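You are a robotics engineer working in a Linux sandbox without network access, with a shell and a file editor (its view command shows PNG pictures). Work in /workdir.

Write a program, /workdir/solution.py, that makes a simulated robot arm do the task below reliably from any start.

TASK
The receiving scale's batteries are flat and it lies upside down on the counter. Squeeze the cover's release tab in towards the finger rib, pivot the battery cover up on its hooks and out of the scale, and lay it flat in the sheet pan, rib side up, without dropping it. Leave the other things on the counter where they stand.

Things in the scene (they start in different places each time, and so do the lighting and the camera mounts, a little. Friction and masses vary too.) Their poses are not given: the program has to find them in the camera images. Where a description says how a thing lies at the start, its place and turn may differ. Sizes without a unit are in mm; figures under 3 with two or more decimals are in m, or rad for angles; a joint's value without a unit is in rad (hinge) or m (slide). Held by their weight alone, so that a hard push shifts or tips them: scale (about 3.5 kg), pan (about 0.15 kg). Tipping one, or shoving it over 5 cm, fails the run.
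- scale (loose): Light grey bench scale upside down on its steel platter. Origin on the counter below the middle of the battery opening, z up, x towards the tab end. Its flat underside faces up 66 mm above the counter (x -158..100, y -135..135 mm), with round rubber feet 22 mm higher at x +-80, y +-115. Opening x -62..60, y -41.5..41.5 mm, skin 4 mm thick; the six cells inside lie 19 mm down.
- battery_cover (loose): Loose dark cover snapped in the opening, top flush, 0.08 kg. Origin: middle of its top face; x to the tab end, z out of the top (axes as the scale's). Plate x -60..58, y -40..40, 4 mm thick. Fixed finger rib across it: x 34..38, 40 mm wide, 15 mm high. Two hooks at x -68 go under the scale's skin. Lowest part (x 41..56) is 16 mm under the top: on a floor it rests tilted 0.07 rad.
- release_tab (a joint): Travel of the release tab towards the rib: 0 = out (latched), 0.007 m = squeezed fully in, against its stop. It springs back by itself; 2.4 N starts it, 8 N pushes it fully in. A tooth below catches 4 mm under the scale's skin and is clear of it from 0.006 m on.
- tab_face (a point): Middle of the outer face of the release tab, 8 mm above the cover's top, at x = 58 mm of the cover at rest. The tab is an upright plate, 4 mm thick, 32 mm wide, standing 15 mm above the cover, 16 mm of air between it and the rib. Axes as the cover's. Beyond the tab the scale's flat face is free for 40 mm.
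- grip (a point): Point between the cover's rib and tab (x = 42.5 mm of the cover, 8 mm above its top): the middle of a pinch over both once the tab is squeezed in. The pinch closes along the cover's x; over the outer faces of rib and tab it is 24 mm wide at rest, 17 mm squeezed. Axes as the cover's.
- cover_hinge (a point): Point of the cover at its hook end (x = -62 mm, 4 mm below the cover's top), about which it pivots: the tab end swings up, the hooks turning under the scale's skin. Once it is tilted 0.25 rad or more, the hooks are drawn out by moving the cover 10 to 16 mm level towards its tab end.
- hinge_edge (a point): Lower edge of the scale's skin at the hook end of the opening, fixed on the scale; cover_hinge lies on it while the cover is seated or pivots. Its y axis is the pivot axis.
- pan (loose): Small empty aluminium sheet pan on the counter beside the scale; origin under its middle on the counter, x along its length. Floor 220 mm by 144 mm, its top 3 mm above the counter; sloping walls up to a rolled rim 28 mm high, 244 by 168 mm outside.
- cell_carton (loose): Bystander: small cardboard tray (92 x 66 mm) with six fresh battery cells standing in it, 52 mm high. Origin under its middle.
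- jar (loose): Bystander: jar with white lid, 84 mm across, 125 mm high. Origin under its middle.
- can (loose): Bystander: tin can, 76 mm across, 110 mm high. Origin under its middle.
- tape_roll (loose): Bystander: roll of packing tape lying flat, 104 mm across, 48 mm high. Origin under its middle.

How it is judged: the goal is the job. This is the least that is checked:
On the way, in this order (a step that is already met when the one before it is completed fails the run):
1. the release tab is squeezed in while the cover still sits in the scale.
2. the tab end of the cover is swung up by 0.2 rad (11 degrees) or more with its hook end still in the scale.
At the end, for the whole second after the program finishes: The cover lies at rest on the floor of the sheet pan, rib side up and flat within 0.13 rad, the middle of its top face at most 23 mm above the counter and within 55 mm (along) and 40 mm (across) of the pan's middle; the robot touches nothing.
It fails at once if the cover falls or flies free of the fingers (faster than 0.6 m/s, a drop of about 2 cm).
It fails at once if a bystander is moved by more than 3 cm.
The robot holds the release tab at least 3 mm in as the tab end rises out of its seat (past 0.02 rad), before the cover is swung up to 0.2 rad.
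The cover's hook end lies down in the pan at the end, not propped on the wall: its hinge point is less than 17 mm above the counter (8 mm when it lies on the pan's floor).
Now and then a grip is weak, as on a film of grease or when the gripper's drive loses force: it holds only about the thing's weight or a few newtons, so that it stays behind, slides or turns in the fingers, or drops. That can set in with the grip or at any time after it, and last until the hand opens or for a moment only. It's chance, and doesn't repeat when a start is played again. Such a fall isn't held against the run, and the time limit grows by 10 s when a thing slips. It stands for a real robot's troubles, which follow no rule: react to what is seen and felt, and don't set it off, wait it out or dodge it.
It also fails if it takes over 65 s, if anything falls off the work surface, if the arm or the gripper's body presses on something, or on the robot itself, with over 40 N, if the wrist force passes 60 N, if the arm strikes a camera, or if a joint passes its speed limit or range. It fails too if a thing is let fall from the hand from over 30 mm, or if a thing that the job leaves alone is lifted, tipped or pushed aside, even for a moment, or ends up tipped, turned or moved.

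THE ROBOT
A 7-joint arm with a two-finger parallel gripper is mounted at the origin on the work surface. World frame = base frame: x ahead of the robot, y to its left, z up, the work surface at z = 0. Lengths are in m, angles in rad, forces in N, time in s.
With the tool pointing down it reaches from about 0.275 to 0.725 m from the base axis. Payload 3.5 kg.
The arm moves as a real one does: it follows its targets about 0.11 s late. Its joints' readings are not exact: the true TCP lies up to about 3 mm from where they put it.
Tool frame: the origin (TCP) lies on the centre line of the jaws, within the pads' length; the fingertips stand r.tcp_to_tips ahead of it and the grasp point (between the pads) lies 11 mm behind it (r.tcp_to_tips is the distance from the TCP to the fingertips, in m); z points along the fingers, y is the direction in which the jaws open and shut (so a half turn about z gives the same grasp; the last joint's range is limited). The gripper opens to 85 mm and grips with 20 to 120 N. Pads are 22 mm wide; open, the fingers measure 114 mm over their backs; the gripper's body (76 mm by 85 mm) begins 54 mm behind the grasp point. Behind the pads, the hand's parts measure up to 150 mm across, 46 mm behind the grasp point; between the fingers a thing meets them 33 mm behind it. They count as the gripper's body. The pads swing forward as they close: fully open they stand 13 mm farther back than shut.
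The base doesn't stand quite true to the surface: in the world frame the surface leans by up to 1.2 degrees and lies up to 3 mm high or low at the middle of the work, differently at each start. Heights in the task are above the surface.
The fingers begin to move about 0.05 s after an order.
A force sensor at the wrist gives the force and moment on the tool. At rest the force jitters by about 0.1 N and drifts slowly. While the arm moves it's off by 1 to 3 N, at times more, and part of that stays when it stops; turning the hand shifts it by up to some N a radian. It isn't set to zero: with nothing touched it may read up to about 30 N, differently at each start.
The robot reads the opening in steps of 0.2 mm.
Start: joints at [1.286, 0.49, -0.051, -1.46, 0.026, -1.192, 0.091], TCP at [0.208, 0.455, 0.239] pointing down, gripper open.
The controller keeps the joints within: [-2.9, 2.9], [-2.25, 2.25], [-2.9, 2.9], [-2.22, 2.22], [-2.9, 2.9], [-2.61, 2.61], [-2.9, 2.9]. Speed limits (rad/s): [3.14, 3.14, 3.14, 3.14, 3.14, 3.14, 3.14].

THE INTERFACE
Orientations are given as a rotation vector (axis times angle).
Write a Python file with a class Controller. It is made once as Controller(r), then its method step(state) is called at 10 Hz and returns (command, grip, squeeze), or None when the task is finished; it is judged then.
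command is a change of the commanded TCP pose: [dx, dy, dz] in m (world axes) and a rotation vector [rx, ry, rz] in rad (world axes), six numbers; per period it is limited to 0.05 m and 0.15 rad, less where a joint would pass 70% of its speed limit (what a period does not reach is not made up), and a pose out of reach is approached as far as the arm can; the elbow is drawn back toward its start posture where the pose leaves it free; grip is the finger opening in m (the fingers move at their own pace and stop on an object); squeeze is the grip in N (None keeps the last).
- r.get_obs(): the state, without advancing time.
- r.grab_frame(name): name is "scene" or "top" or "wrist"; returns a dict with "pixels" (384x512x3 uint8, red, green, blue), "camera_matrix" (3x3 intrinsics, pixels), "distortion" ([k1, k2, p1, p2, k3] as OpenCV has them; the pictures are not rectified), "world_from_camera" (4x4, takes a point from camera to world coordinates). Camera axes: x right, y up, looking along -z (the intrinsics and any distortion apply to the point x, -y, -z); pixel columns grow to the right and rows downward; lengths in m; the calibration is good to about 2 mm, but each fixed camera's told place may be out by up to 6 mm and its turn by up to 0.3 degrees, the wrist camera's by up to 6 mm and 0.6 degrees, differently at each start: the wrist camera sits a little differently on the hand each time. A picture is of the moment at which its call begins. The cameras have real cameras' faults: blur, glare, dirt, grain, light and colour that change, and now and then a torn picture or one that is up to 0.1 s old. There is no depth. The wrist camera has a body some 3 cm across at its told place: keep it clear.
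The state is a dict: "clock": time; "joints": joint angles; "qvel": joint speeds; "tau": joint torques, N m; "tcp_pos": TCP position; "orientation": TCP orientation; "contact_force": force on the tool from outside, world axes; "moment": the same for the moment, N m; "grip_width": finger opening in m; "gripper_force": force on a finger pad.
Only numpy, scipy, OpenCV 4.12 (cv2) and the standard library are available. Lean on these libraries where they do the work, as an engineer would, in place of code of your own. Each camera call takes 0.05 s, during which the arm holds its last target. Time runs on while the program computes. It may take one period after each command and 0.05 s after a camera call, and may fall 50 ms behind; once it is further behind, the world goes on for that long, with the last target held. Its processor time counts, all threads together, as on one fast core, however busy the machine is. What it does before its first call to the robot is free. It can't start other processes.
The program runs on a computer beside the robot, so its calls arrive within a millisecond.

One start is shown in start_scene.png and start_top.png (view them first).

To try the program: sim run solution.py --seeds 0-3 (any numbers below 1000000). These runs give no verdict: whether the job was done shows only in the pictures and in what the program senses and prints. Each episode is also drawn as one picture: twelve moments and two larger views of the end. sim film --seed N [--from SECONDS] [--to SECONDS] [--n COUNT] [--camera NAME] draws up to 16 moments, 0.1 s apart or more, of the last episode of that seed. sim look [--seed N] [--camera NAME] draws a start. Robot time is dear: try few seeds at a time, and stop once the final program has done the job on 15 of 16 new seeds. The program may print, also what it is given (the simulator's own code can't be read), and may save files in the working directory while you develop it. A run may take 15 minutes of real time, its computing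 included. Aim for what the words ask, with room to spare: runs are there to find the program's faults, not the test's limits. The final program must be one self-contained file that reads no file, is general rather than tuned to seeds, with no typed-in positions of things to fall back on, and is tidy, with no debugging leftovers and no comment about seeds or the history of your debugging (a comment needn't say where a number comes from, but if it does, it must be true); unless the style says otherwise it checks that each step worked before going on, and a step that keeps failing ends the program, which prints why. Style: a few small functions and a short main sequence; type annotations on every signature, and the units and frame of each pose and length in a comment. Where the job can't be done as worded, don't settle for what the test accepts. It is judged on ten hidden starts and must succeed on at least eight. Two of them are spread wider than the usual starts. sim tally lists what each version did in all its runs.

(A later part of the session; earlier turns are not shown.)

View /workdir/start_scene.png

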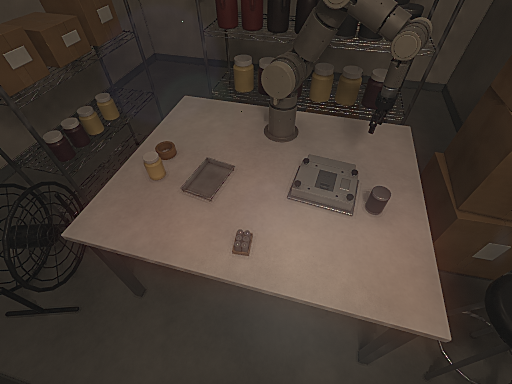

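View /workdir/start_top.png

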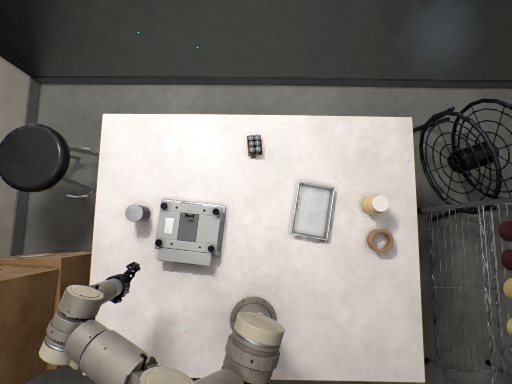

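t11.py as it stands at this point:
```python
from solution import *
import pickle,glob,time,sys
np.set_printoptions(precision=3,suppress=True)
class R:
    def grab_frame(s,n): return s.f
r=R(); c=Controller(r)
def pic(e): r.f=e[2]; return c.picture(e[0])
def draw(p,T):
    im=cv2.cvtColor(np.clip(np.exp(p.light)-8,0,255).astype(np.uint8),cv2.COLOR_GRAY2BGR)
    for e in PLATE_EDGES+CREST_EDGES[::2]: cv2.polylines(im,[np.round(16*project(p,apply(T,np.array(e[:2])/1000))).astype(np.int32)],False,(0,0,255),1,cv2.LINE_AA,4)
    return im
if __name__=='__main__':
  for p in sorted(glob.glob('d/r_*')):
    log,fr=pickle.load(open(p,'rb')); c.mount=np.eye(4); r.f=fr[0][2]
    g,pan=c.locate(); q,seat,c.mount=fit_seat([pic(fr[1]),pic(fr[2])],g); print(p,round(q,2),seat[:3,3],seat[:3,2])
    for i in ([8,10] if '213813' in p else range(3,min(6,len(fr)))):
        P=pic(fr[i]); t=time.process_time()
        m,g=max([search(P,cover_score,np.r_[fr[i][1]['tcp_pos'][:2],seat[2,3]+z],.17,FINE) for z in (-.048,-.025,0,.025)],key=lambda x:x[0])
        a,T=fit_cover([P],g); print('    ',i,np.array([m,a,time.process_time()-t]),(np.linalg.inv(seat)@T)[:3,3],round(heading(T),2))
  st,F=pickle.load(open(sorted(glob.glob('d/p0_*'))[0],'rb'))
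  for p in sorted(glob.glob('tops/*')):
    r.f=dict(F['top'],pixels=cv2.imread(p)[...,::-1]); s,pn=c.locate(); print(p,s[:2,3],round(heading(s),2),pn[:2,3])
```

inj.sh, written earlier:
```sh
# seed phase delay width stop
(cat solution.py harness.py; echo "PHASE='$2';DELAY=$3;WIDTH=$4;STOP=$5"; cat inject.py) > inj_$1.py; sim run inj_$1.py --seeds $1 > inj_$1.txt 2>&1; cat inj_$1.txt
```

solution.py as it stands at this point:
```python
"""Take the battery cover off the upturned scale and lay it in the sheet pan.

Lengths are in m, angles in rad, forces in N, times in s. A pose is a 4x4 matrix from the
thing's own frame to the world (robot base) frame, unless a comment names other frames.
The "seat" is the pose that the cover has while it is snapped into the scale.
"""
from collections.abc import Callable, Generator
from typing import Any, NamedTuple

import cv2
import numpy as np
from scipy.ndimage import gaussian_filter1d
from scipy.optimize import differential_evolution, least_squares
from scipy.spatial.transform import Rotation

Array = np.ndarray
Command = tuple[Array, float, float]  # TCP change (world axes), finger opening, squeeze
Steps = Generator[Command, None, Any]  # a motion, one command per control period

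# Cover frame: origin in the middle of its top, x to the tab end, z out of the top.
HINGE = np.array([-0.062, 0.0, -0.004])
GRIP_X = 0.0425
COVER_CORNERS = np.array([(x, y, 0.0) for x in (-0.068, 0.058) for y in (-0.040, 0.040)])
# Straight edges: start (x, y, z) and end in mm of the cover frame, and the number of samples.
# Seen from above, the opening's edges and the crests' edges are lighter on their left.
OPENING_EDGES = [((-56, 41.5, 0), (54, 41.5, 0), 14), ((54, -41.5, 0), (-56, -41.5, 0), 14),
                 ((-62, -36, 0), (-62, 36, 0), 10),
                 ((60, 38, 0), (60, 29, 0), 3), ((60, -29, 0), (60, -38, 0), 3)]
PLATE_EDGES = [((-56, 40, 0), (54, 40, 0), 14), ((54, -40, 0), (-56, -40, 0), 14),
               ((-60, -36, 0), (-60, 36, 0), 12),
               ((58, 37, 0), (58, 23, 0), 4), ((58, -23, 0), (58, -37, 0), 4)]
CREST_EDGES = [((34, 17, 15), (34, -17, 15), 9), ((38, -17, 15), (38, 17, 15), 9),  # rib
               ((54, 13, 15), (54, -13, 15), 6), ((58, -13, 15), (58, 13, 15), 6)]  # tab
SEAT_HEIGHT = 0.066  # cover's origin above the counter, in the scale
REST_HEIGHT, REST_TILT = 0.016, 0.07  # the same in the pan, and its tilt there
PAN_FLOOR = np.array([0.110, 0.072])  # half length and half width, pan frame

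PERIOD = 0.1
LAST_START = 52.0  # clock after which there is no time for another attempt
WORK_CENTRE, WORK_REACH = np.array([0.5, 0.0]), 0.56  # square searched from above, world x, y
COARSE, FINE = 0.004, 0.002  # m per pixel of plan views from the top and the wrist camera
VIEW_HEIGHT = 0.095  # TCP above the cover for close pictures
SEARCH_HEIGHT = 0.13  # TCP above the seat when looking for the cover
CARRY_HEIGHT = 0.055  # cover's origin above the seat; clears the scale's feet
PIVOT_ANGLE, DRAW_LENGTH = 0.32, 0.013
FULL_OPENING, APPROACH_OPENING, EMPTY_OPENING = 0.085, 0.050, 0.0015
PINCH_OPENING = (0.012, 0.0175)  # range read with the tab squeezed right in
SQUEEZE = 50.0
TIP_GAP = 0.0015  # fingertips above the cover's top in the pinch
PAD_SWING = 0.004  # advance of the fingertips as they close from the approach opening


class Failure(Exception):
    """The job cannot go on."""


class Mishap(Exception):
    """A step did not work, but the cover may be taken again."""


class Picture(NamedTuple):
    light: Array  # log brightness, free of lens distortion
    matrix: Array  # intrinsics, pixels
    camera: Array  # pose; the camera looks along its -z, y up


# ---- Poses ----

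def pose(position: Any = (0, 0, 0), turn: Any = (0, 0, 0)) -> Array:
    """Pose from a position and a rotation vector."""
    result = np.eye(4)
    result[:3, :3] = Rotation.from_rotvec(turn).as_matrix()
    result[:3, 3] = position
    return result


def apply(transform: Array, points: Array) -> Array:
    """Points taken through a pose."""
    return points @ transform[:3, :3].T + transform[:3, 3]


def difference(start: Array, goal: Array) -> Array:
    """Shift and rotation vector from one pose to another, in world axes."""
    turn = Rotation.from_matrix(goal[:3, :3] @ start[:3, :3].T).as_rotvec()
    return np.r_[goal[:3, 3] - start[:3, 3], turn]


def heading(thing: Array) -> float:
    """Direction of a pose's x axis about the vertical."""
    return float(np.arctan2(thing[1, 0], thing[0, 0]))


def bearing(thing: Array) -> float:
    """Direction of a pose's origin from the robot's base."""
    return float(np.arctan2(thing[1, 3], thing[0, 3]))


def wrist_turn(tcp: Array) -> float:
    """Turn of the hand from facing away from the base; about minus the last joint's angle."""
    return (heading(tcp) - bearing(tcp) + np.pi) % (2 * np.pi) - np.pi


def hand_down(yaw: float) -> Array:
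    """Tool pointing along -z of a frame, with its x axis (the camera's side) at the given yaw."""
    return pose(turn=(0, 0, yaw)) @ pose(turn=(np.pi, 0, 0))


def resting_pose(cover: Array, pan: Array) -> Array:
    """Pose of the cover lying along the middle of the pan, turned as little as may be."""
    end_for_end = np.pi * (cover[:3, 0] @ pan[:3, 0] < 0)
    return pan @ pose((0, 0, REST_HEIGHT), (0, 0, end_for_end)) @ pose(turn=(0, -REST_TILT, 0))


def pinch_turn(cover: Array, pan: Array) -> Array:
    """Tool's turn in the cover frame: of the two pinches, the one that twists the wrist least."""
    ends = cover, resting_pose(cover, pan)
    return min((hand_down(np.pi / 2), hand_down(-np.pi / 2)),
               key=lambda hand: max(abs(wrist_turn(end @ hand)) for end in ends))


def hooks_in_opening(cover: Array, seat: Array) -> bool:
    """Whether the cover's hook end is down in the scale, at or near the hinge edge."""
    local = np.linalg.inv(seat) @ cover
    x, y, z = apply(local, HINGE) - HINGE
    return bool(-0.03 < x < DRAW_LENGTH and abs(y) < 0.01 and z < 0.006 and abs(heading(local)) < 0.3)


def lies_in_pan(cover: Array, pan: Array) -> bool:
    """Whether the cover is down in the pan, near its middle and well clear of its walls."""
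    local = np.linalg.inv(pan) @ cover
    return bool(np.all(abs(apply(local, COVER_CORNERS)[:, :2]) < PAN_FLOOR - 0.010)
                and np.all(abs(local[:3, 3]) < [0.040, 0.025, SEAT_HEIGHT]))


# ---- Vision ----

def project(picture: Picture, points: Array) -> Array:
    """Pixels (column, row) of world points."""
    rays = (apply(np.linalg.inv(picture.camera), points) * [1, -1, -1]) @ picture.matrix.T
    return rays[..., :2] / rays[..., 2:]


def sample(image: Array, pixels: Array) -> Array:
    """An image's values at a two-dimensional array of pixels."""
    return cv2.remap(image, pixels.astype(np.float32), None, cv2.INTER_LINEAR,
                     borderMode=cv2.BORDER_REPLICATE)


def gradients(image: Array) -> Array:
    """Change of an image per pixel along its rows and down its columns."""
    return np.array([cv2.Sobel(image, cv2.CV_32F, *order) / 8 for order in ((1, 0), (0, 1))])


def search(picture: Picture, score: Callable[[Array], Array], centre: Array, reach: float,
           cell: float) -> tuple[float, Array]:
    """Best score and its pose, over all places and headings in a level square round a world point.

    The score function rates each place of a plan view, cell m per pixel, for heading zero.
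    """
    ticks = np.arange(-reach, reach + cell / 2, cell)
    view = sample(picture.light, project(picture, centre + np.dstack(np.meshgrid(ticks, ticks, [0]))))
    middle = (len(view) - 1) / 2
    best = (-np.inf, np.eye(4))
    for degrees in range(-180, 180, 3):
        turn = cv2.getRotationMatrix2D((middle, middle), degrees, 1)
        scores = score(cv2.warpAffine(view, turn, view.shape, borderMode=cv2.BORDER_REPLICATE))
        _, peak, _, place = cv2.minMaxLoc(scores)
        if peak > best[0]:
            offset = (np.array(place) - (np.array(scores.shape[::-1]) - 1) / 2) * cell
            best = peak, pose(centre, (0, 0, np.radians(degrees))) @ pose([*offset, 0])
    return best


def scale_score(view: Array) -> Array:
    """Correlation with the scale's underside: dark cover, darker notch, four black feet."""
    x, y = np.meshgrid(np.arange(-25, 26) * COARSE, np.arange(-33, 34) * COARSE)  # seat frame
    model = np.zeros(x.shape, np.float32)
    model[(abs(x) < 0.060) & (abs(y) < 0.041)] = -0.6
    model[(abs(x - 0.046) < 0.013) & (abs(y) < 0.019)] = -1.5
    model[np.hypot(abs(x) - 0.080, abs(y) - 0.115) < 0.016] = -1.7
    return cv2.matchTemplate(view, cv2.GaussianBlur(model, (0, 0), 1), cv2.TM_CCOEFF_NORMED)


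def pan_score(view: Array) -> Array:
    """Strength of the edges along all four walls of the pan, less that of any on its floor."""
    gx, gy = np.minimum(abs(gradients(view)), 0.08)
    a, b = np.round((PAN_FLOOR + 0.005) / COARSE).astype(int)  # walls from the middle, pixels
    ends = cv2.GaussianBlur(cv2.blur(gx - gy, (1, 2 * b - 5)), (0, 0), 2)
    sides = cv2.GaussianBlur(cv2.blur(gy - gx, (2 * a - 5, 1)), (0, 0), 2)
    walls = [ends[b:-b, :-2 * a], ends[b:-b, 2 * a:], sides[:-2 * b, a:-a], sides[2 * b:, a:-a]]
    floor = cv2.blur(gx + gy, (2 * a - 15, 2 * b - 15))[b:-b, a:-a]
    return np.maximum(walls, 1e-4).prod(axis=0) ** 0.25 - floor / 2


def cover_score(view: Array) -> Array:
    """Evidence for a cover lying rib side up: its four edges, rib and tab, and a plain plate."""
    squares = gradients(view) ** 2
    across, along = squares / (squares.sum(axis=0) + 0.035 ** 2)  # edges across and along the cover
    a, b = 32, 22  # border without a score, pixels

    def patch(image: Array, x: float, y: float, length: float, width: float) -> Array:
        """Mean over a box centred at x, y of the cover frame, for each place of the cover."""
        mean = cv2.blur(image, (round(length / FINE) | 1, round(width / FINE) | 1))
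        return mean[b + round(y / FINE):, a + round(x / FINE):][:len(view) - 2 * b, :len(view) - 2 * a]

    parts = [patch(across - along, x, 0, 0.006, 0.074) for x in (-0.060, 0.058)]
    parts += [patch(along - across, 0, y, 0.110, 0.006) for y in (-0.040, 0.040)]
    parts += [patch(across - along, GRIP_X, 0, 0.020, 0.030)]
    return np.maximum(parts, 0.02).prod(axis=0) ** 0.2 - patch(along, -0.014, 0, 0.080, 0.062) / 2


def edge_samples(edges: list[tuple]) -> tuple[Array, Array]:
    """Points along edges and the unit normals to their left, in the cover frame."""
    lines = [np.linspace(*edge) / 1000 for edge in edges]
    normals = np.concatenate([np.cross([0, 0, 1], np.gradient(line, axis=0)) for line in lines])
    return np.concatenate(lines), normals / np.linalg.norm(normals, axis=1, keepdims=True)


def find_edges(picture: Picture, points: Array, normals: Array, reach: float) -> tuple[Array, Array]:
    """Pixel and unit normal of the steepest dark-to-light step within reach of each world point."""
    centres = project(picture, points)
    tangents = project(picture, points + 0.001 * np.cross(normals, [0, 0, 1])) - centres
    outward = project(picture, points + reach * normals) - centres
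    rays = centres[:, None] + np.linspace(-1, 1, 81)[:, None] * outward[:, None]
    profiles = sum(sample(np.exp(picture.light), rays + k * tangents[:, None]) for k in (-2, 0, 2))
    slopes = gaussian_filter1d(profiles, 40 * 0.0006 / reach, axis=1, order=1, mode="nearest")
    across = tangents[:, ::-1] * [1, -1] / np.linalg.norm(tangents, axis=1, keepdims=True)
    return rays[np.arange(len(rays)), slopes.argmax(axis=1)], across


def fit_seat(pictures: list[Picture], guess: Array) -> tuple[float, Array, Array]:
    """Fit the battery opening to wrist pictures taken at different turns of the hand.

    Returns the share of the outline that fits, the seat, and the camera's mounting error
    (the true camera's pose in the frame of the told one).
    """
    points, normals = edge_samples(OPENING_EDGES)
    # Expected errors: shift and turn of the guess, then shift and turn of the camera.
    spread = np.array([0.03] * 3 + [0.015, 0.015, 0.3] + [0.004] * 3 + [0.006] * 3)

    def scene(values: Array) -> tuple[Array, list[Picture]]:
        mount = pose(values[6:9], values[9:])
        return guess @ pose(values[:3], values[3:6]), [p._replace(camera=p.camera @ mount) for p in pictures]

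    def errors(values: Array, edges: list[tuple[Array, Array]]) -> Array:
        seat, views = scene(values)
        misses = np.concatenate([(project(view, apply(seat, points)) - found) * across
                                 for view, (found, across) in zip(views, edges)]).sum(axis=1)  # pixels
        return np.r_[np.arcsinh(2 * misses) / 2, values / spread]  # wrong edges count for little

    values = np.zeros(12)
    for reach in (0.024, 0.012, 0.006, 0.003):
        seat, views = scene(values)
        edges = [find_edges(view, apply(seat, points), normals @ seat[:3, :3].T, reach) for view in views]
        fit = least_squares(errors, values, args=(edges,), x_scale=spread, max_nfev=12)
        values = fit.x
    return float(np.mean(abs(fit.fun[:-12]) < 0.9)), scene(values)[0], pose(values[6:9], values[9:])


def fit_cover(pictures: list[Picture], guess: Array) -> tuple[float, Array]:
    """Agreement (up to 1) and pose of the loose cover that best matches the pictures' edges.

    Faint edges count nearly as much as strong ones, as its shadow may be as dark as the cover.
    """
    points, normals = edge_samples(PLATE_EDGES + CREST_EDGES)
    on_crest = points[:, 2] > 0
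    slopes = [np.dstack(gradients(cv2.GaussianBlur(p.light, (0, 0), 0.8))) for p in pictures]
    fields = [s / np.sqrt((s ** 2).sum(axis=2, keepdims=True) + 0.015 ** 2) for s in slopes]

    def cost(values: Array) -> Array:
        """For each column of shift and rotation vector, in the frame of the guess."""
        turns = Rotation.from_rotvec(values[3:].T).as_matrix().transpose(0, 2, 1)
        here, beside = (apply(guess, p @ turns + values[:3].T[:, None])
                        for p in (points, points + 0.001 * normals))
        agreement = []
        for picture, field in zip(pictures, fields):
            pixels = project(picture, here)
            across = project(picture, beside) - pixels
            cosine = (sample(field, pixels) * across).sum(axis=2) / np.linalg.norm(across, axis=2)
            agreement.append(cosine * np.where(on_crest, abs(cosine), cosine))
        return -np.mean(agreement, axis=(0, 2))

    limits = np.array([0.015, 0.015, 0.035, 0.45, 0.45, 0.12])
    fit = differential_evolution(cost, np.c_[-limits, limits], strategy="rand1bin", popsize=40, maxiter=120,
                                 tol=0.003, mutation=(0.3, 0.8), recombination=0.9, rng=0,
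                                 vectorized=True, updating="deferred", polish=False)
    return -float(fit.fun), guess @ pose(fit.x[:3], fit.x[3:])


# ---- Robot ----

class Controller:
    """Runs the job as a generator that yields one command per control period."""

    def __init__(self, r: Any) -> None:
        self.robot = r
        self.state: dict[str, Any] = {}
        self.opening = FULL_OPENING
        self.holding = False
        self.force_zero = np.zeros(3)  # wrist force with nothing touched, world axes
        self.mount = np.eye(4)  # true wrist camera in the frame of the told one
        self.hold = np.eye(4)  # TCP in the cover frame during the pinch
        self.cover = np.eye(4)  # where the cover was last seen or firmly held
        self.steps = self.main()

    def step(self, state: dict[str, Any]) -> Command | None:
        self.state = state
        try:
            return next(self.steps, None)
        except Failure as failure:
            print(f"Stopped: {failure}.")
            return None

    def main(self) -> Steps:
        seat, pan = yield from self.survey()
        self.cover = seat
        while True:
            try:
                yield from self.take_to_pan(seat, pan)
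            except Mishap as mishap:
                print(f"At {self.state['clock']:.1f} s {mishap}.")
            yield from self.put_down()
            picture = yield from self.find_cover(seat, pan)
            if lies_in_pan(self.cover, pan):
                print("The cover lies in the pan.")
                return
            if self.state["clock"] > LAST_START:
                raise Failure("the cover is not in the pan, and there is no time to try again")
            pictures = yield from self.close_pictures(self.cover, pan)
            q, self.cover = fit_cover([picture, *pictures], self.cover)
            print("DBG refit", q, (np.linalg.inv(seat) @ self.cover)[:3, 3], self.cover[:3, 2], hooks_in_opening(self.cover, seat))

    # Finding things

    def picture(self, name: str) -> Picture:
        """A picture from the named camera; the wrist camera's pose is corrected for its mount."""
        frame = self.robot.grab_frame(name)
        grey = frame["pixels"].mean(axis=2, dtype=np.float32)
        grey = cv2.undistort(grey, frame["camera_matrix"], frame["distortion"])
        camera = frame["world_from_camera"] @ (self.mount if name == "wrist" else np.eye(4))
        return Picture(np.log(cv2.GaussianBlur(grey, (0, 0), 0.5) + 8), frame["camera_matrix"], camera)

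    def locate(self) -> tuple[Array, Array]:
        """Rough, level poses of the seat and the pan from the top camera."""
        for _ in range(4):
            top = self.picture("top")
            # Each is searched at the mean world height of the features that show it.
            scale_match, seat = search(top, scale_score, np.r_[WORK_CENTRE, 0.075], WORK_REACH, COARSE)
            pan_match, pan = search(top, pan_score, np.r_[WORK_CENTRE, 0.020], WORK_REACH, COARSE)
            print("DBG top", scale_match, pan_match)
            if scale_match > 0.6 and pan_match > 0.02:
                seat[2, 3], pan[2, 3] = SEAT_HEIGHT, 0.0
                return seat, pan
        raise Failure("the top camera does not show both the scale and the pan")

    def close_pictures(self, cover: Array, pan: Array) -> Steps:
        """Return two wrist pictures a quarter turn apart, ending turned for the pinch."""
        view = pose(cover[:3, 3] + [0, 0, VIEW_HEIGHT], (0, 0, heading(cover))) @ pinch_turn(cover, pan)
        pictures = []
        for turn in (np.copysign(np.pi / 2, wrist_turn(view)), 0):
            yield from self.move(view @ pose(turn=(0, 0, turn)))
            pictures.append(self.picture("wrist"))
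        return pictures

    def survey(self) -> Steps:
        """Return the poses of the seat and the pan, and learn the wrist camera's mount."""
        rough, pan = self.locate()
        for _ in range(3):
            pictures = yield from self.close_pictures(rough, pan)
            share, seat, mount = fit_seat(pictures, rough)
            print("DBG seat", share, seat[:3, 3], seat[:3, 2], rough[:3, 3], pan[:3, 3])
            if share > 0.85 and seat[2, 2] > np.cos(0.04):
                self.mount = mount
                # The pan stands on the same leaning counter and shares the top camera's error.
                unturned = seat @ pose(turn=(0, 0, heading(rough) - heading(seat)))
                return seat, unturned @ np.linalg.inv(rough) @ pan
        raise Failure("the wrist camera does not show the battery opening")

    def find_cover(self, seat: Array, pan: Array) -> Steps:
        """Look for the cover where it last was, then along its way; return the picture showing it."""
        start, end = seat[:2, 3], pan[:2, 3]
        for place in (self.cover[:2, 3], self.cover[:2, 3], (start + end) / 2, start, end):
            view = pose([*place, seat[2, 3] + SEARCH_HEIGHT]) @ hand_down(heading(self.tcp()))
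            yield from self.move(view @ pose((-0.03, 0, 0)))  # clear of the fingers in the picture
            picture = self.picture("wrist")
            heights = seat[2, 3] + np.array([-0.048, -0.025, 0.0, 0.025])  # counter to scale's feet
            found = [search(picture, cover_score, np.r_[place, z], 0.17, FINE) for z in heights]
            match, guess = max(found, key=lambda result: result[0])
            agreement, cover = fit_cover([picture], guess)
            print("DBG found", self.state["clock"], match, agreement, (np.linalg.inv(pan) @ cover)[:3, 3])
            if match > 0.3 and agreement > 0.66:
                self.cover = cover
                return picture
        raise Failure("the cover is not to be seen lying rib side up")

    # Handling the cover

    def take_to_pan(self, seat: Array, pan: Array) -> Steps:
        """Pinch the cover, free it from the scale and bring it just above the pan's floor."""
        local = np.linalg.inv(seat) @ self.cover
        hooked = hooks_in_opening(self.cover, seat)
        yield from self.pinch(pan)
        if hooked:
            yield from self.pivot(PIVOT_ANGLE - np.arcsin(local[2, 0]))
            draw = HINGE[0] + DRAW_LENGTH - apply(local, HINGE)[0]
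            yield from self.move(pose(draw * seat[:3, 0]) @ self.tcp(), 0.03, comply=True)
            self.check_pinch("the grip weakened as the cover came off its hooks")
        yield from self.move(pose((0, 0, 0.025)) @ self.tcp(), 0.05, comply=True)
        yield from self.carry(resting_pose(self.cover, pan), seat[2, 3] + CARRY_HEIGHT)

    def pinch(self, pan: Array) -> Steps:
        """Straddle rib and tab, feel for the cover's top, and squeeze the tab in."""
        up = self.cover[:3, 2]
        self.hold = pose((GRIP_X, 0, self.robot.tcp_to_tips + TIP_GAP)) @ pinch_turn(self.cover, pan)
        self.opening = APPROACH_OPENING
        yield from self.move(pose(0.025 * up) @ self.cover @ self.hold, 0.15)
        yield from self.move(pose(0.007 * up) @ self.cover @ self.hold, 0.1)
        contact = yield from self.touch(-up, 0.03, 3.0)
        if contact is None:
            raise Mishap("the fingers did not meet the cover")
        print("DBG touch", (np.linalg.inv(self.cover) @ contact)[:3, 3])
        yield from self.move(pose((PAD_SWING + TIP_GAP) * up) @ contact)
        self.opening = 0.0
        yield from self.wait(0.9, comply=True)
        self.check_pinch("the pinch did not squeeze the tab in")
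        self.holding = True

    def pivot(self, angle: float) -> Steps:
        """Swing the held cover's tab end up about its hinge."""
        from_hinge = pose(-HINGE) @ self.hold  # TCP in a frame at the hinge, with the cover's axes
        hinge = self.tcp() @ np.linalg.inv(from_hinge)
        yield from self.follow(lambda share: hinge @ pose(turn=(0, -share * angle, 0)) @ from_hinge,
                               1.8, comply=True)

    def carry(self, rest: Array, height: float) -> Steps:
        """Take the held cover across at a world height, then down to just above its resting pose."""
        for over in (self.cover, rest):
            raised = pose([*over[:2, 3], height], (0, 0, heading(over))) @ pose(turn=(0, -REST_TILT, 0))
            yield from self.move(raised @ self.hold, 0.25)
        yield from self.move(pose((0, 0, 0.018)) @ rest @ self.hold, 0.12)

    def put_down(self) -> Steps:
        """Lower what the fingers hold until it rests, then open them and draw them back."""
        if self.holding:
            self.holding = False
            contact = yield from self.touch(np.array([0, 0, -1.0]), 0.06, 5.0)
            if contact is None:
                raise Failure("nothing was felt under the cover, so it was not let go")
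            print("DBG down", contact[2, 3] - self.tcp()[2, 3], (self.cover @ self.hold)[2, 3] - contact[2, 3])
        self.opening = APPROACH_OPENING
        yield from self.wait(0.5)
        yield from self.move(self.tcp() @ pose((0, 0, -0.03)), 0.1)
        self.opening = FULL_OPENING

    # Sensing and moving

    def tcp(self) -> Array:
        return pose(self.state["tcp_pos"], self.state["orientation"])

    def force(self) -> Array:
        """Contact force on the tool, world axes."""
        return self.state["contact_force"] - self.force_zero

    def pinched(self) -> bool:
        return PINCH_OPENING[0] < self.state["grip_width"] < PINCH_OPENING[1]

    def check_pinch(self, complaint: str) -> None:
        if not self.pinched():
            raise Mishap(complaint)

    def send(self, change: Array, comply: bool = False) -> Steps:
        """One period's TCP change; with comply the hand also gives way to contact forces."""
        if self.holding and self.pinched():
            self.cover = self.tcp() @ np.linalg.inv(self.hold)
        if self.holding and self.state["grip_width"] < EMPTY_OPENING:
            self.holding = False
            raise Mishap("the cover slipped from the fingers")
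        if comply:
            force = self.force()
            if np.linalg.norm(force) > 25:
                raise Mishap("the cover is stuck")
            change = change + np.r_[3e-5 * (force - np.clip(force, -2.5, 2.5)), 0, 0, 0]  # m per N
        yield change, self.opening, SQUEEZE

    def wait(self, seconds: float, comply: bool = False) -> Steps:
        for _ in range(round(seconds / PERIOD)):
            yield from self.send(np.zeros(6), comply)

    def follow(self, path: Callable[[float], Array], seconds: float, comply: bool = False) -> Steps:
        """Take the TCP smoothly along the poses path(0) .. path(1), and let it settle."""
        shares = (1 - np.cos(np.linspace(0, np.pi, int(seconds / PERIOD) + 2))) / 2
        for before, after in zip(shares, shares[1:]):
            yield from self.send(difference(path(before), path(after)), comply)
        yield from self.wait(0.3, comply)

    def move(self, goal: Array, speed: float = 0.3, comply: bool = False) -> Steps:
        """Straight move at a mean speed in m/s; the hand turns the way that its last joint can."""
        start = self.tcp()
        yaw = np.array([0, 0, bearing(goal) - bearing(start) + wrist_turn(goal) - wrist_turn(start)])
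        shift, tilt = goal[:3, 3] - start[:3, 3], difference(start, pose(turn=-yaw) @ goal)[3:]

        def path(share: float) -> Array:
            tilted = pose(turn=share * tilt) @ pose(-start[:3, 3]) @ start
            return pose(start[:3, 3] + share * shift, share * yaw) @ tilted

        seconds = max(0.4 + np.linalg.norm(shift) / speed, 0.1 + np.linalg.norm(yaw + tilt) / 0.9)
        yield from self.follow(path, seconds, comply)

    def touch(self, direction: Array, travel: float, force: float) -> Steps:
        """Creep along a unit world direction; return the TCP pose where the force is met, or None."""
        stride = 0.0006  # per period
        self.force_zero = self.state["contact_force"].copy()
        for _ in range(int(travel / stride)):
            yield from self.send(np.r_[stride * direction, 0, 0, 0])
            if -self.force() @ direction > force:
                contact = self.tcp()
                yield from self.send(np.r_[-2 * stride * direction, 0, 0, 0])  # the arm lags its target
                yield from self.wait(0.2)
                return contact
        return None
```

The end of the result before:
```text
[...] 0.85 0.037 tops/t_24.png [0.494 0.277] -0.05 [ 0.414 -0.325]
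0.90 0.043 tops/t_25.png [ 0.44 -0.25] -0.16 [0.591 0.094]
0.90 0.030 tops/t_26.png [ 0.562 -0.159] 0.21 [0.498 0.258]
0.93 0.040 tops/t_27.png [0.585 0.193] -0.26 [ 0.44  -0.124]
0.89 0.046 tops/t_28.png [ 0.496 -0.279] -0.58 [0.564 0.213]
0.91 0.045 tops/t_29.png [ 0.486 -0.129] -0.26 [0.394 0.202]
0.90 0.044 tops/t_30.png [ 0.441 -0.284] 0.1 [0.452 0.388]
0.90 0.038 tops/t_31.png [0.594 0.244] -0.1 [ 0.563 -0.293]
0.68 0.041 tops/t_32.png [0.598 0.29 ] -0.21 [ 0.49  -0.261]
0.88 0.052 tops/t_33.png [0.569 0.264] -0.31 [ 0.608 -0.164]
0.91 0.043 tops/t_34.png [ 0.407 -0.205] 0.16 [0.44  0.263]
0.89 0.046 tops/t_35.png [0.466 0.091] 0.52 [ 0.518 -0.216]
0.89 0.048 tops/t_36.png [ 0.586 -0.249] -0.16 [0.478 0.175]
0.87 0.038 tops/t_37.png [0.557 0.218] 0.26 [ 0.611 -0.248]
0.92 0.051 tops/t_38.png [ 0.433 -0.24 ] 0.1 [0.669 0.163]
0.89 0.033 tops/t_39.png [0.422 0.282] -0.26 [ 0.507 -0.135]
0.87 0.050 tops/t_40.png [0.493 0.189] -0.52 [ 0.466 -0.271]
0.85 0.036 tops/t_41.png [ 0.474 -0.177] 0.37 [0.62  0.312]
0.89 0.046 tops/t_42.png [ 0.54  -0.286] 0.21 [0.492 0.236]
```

```bash
cd /workdir; cat > t12.py <<'E'
from t11 import *
import solution,io,contextlib
st,F=pickle.load(open(sorted(glob.glob('d/p0_*'))[0],'rb'))
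A=[]
for p in sorted(glob.glob('tops/*')):
    r.f=dict(F['top'],pixels=cv2.imread(p)[...,::-1]); P=c.picture('top'); L=[]
    def sc(v): s=scale_score(v); L.append(s.max()); return s
    m,s=search(P,sc,np.r_[WORK_CENTRE,.075],.56,COARSE); i=int(np.argmax(L)); fl=max(L[(i+60+k)%120] for k in range(-2,3))
    pm,pn=search(P,pan_score,np.r_[WORK_CENTRE,.02],.56,COARSE)
    mask=np.zeros(P.light.shape,np.uint8); cv2.fillPoly(mask,[project(P,apply(pn,np.array([(-.14,-.1,0),(.14,-.1,0),(.14,.1,0),(-.14,.1,0)]))).astype(np.int32)],1)
    P2=P._replace(light=cv2.inpaint((P.light*40).astype(np.uint8),mask,3,cv2.INPAINT_TELEA).astype(np.float32)/40)
    p2,q=search(P2,pan_score,np.r_[WORK_CENTRE,.02],.56,COARSE)
    A.append((m,m-fl,pm,p2,*q[:2,3]))
print(np.array(A))
E
python3 t12.py; bash inj.sh 27 pivot 1.1 0.026 0; bash inj.sh 28 carry 1.25 0.032 0;  bash inj.sh 30 carry 2.0 0.032 0
```

```text
[[ 0.9    0.017  0.039  0.002  0.838  0.183]
 [ 0.948  0.048  0.037 -0.001  0.309 -0.34 ]
 [ 0.913  0.049  0.041  0.002  0.628  0.344]
 [ 0.903  0.059  0.039  0.006  0.138  0.087]
 [ 0.849  0.057  0.046  0.007  0.443  0.268]
 [ 0.886  0.074  0.033  0.005  0.814 -0.09 ]
 [ 0.926  0.046  0.046  0.006  0.526  0.146]
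 [ 0.909  0.064  0.041  0.004  0.069  0.222]
 [ 0.915  0.046  0.037  0.003  0.848  0.15 ]
 [ 0.911  0.056  0.029  0.003  0.099 -0.153]
 [ 0.871  0.058  0.026  0.004  0.812  0.072]
 [ 0.922  0.051  0.035  0.003  0.829  0.171]
 [ 0.804  0.036  0.043  0.006  0.47   0.128]
 [ 0.901  0.063  0.041  0.004  0.536  0.264]
 [ 0.888  0.047  0.048  0.     0.848 -0.15 ]
 [ 0.911  0.034  0.045  0.001  0.409  0.248]
 [ 0.93   0.056  0.046  0.003  0.42  -0.446]
 [ 0.873  0.055  0.051  0.002  0.541 -0.095]
 [ 0.909  0.046  0.048  0.005  0.538  0.242]
 [ 0.807  0.078  0.044  0.003  0.446 -0.026]
 [ 0.913  0.062  0.043  0.003  0.512 -0.276]
 [ 0.855  0.096  0.043  0.01   0.477  0.373]
 [ 0.871  0.053  0.037  0.002  0.849  0.125]
 [ 0.847  0.035  0.037  0.008  0.477  0.242]
 [ 0.902  0.045  0.043  0.     0.181 -0.076]
 [ 0.903  0.063  0.03   0.006  0.212 -0.008]
 [ 0.928  0.053  0.04   0.004  0.429  0.241]
 [ 0.888  0.04   0.046  0.001  0.793 -0.161]
 [ 0.913  0.042  0.045  0.004  0.458 -0.167]
 [ 0.904  0.042  0.044  0.001  0.206 -0.373]
 [ 0.9    0.05   0.038  0.002  0.525 -0.387]
 [ 0.68   0.018  0.041  0.008  0.579  0.257]
 [ 0.879  0.044  0.052  0.003  0.146 -0.155]
 [ 0.91   0.06   0.043  0.002  0.305 -0.426]
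 [ 0.893  0.067  0.046  0.005  0.201  0.053]
 [ 0.892  0.048  0.048  0.004  0.451 -0.235]
 [ 0.869  0.036  0.038  0.007  0.556  0.18 ]
 [ 0.92   0.037  0.051  0.001  0.884  0.144]
 [ 0.89   0.049  0.033  0.004  0.392  0.244]
 [ 0.872  0.047  0.05   0.009  0.456  0.164]
 [ 0.854  0.017  0.036  0.005  0.485 -0.438]
 [ 0.885  0.025  0.046  0.     0.494 -0.268]]
seed 27: ran (26.72 s, 0.82 s of it while the program computed)
  peaks (forces smoothed over 0.04 s; joint_speed as a share of its limit): {'wrist_N': 12.23, 'joint_speed': 0.38}
  printed:
    log 214718.94
    DBG top 0.9287202954292297 0.0411553829908371
    DBG seat 1.0 [0.5559 0.2011 0.0667] [-0.0073 -0.0061  1.    ] [0.5581 0.1962 0.066 ] [ 0.4265 -0.125   0.    ]
    DBG touch [0.0416 0.0007 0.0089]
    inject 11.3583 [0.592  0.1946 0.1003]
    DBG down -8.645479798280106e-05 0.013878509015948538
    DBG found 24.8583 0.6261746883392334 0.8890928698983723 [-0.0032  0.001   0.0114]
    The cover lies in the pan.
seed 27 drawn, picture: /workdir/pics/film_19_27.png
1 run
seed 28: ran (61.9 s, 6.9 s of it while the program computed)
  peaks (forces smoothed over 0.04 s; joint_speed as a share of its limit): {'wrist_N': 12.27, 'joint_speed': 0.43}
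  printed:
    log 214746.93
    DBG top 0.8810355067253113 0.046295780688524246
    DBG seat 1.0 [ 0.5186 -0.2738  0.0641] [-0.0076 -0.0018  1.    ] [ 0.5165 -0.2683  0.066 ] [0.5711 0.2237 0.    ]
    DBG touch [0.042  0.0009 0.0087]
    inject 17.6833 [ 0.564  -0.2678  0.1316]
    At 18.5 s the cover slipped from the fingers.
    DBG found 21.5833 0.3754875659942627 0.6075245373138486 [-0.1368 -0.4022  0.0869]
    DBG found 23.2 0.3757205605506897 0.5987183257524418 [-0.1365 -0.4024  0.0873]
    DBG found 25.4167 0.18475966155529022 0.4328315191378303 [-0.1232 -0.3434  0.0654]
    DBG found 27.8333 0.4404657483100891 0.7813451445231111 [-0.1344 -0.4068  0.0785]
    DBG refit 0.7118817768688859 [-0.0279  0.0602  0.0127] [-0.0607  0.0175  0.998 ] False
    DBG touch [0.0422 0.0001 0.0091]
    DBG down -4.4131117501351735e-05 0.012630266302128712
    DBG found 50.5917 0.42014533281326294 0.5802375929837088 [-0.0237  0.0258  0.115 ]
    DBG found 52.1167 0.41057372093200684 0.5583939843325988 [-0.0231  0.0261  0.1157]
    DBG found 54.45 0.13916267454624176 0.41356429341897527 [-0.1341 -0.3615  0.0652]
    DBG found 56.7917 0.3316068649291992 0.5547548810788219 [-0.1234 -0.4863  0.0402]
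    DBG found 60.025 0.4209079146385193 0.6442628927974352 [-0.0066  0.0045  0.0266]
    Stopped: the cover is not to be seen lying rib side up.
seed 28 drawn, picture: /workdir/pics/film_20_28.png
1 run
seed 30: ran (50.17 s, 3.02 s of it while the program computed)
  peaks (forces smoothed over 0.04 s; joint_speed as a share of its limit): {'wrist_N': 10.29, 'joint_speed': 0.38}
  printed:
    log 214817.42
    DBG top 0.9111990332603455 0.04490477591753006
    DBG seat 1.0 [ 0.4511 -0.2856  0.0619] [-0.0108  0.0026  0.9999] [ 0.4497 -0.2868  0.066 ] [0.4629 0.3739 0.    ]
    DBG touch [0.0425 0.0006 0.0092]
    inject 18.0917 [ 0.5024 -0.0843  0.1301]
    At 18.9 s the cover slipped from the fingers.
    DBG found 22.1917 0.4540877640247345 0.5231121014866263 [ 0.0111 -0.5914  0.0177]
    DBG found 23.5 0.4532861113548279 0.5318777336830613 [ 0.0109 -0.5958  0.0083]
    DBG found 25.225 0.5773794054985046 0.7727560222701159 [ 0.0259 -0.3679  0.0068]
    DBG refit 0.7418142799415094 [ 0.0353  0.2896 -0.0561] [-0.0686  0.0061  0.9976] False
    DBG touch [ 0.0421 -0.0001  0.0103]
    DBG down 6.881203686856519e-05 0.017905487880442543
    DBG found 48.125 0.6053702235221863 0.8208066533679398 [-0.0047 -0.0012  0.0076]
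    The cover lies in the pan.
seed 30 drawn, picture: /workdir/pics/film_21_30.png
1 run
```

```bash
cd /workdir; cat > t13.py <<'E'
from t11 import *
out=[]
for p,I in (('214746',(3,6,7,9,13)),('214817',(3,5,6))):
    log,fr=pickle.load(open(glob.glob(f'd/r_{p}*')[0],'rb')); c.mount=np.eye(4); r.f=fr[0][2]
    g,pan=c.locate(); q,seat,c.mount=fit_seat([pic(fr[1]),pic(fr[2])],g)
    for i in I:
        P=pic(fr[i]); t=time.process_time()
        place=apply(pose(fr[i][1]['tcp_pos'],fr[i][1]['orientation']),np.array([.03,0,0]))
        found=[search(P,cover_score,np.r_[place[:2],seat[2,3]+z],.17,FINE) for z in (-.048,-.025,0,.025)]
        m,g=max(found,key=lambda x:x[0])
        a,T=fit_cover([P],g); print('    ',i,np.array([x[0] for x in found]),np.array([fit_cover([P],x[1])[0] for x in found]),(np.linalg.inv(seat)@T)[:3,3],round(heading(T),2)); out.append(draw(P,T))
cv2.imwrite('m.png',np.vstack([np.hstack(out[:4]),np.hstack(out[4:])]))
E
python3 t13.py
```

View /workdir/m.png

```text
DBG top 0.8810355067253113 0.046295780688524246
     3 [0.249 0.27  0.332 0.368] [0.525 0.463 0.575 0.608] [-0.033  0.062  0.021] 2.68
     6 [0.302 0.281 0.311 0.437] [0.557 0.52  0.738 0.782] [-0.028  0.06   0.013] -0.44
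     7 [0.254 0.295 0.344 0.403] [0.531 0.441 0.802 0.802] [-0.028  0.06   0.015] -0.45
     9 [0.338 0.414 0.3   0.422] [0.611 0.612 0.523 0.569] [-0.248  0.449  0.048] -2.97
     13 [0.356 0.421 0.262 0.386] [0.644 0.644 0.546 0.549] [-0.221  0.446 -0.04 ] 0.18
DBG top 0.9111990332603455 0.04490477591753006
     3 [0.447 0.353 0.283 0.417] [0.522 0.524 0.573 0.572] [-0.029  0.075 -0.048] -3.06
     5 [0.582 0.582 0.337 0.246] [0.773 0.772 0.677 0.442] [ 0.035  0.29  -0.059] 0.06
     6 [0.623 0.355 0.215 0.409] [0.838 0.83  0.441 0.584] [ 0.034  0.289 -0.057] 0.07
```

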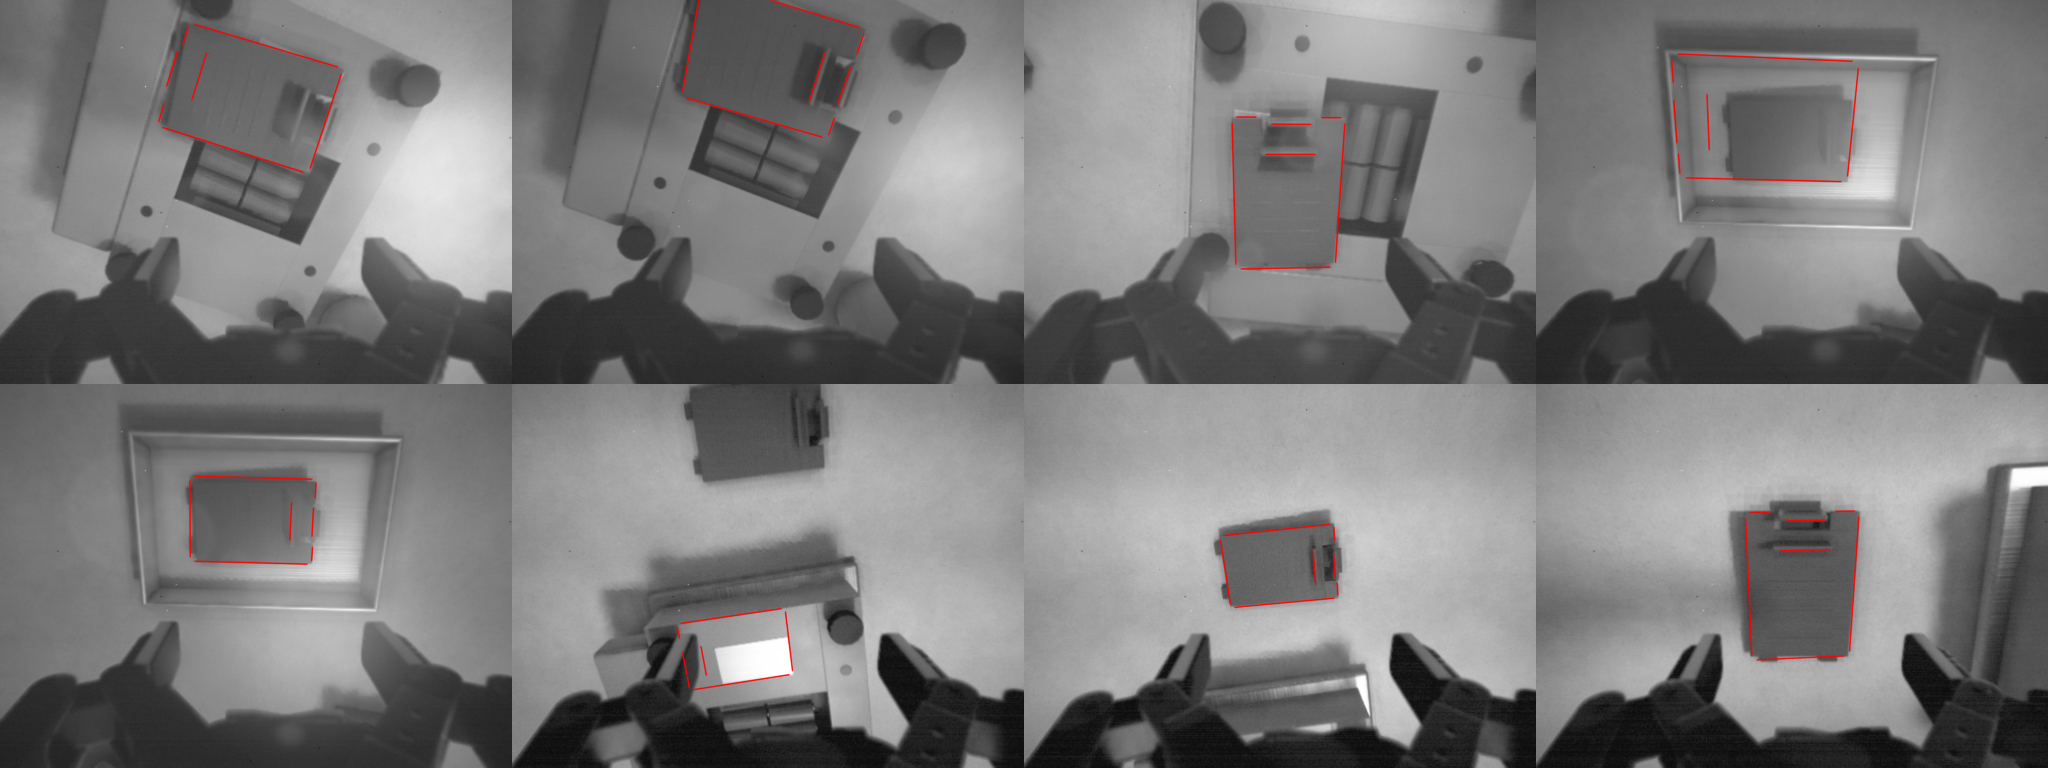

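```bash
cd /workdir; python3 - <<'E'
s=open('solution.py').read()
def rep(a,b):
    global s
    assert s.count(a)==1,a
    s=s.replace(a,b)
rep('''        grey = cv2.undistort(grey, frame["camera_matrix"], frame["distortion"])
''','''        haze = 0.8 * np.percentile(grey, 2)
        grey = cv2.undistort(np.maximum(grey - haze, 0), frame["camera_matrix"], frame["distortion"])
''')
rep('''"""Evidence for a cover lying rib side up: its four edges, rib and tab, and a plain plate."""''','''"""Evidence for a cover lying rib side up: its four edges, rib and tab, and a plain dark plate."""''')
rep('''    return np.maximum(parts, 0.02).prod(axis=0) ** 0.2 - patch(along, -0.014, 0, 0.080, 0.062) / 2
''','''    clutter = patch(along, -0.014, 0, 0.080, 0.062)
    darkness = np.tanh((patch(view, 0, 0, 0.150, 0.112) - patch(view, 0, 0, 0.110, 0.072)) / 0.1)
    return np.maximum(parts, 0.02).prod(axis=0) ** 0.2 - clutter / 2 + darkness / 8
''')
rep('''# ---- Robot ----
''','''def spot_cover(picture: Picture, near: Array) -> tuple[float, Array]:
    """Agreement and pose of the likeliest cover round a world point at the height of the seat."""
    found = [search(picture, cover_score, near + [0, 0, z], 0.18, FINE) for z in (-0.045, -0.015, 0.015)]
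    _, guess = max(found, key=lambda result: result[0])
    return max((fit_cover([picture], end) for end in (guess, guess @ END_FOR_END)), key=lambda result: result[0])


# ---- Robot ----
''')
rep('''PAN_FLOOR = ''','''END_FOR_END = np.diag([-1.0, -1.0, 1.0, 1.0])  # half a turn about z
PAN_FLOOR = ''')
rep("popsize=40, maxiter=120","popsize=30, maxiter=100")
open('solution.py','w').write(s)
E
cat > t14.py <<'E'
from t11 import *
out=[]
for p in sorted(glob.glob('d/r_*')):
    log,fr=pickle.load(open(p,'rb')); c.mount=np.eye(4); r.f=fr[0][2]
    g,pan=c.locate(); PP=[pic(fr[1]),pic(fr[2])]; q,seat,c.mount=fit_seat(PP,g); PP=[pic(fr[1]),pic(fr[2])]
    L=[]
    def sc(v): s=cover_score(v); L.append(s.max()); return s
    mg=[]
    for P in PP:
        L.clear(); m,T=search(P,sc,g[:3,3],.09,FINE); i=int(np.argmax(L)); mg+=[m,m-max(L[(i+60+k)%120] for k in range(-2,3)),T[:3,0]@seat[:3,0]]
    print(p,round(q,2),np.array(mg),np.array([fit_cover(PP,seat)[0],fit_cover(PP,seat@END_FOR_END)[0]]))
    for i in ([8,10] if '213813' in p else range(3,len(fr))):
        if '214086' in p and i>3: continue
        P=pic(fr[i]); t=time.process_time()
        place=apply(pose(fr[i][1]['tcp_pos'],fr[i][1]['orientation']),np.array([.03,0,0]))
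        a,T=spot_cover(P,np.r_[place[:2],seat[2,3]]); t=time.process_time()-t
        im=draw(P,T)[:300]; cv2.putText(im,f'{p[5:10]} {i} {a:.2f} {t:.1f}s',(5,35),0,1.1,(0,255,0),2); out.append(cv2.resize(im,None,fx=.55,fy=.55,interpolation=cv2.INTER_AREA))
out+=[out[0]*0]*(-len(out)%7)
cv2.imwrite('m.png',np.vstack([np.hstack(out[i:i+7]) for i in range(0,len(out),7)]))
E
python3 t14.py| awk '/DBG/{printf "%.2f %.3f ",$3,$4;next}1'
```

View /workdir/m.png

```text
0.87 0.030 d/r_213813.82.pk 1.0 [0.869 0.257 1.    0.877 0.236 0.999] [0.947 0.663]
0.92 0.041 d/r_214086.09.pk 1.0 [0.833 0.317 0.999 0.942 0.362 1.   ] [0.883 0.652]
0.81 0.042 d/r_214086.11.pk 0.99 [0.78  0.236 1.    0.773 0.331 0.999] [0.858 0.624]
0.90 0.035 d/r_214086.15.pk 1.0 [0.818 0.337 1.    0.834 0.375 1.   ] [0.884 0.629]
0.87 0.046 d/r_214086.26.pk 1.0 [0.901 0.38  1.    0.889 0.406 1.   ] [0.887 0.635]
0.92 0.044 d/r_214109.69.pk 1.0 [0.788 0.269 1.    0.77  0.39  1.   ] [0.89  0.629]
0.93 0.044 d/r_214109.91.pk 1.0 [0.83  0.267 1.    0.863 0.279 1.   ] [0.93  0.641]
0.80 0.042 d/r_214215.50.pk 1.0 [0.881 0.288 0.999 0.866 0.296 1.   ] [0.953 0.651]
0.93 0.042 d/r_214237.17.pk 0.99 [0.685 0.311 0.999 0.75  0.338 1.   ] [0.877 0.611]
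0.85 0.041 d/r_214262.52.pk 1.0 [0.875 0.353 0.999 0.891 0.314 1.   ] [0.936 0.647]
0.88 0.037 d/r_214286.53.pk 1.0 [0.758 0.275 1.    0.648 0.304 0.999] [0.893 0.64 ]
0.86 0.036 d/r_214320.80.pk 1.0 [0.816 0.337 1.    0.898 0.413 1.   ] [0.871 0.604]
0.91 0.041 d/r_214346.55.pk 1.0 [0.799 0.311 1.    0.837 0.41  1.   ] [0.892 0.64 ]
0.90 0.030 d/r_214373.58.pk 1.0 [0.805 0.272 1.    0.901 0.351 1.   ] [0.951 0.658]
0.93 0.041 d/r_214718.94.pk 1.0 [0.85  0.286 1.    0.901 0.312 1.   ] [0.903 0.655]
0.88 0.046 d/r_214746.93.pk 1.0 [0.764 0.315 1.    0.811 0.29  1.   ] [0.873 0.612]
0.91 0.045 d/r_214817.42.pk 1.0 [0.855 0.28  1.    0.852 0.362 1.   ] [0.855 0.662]
```

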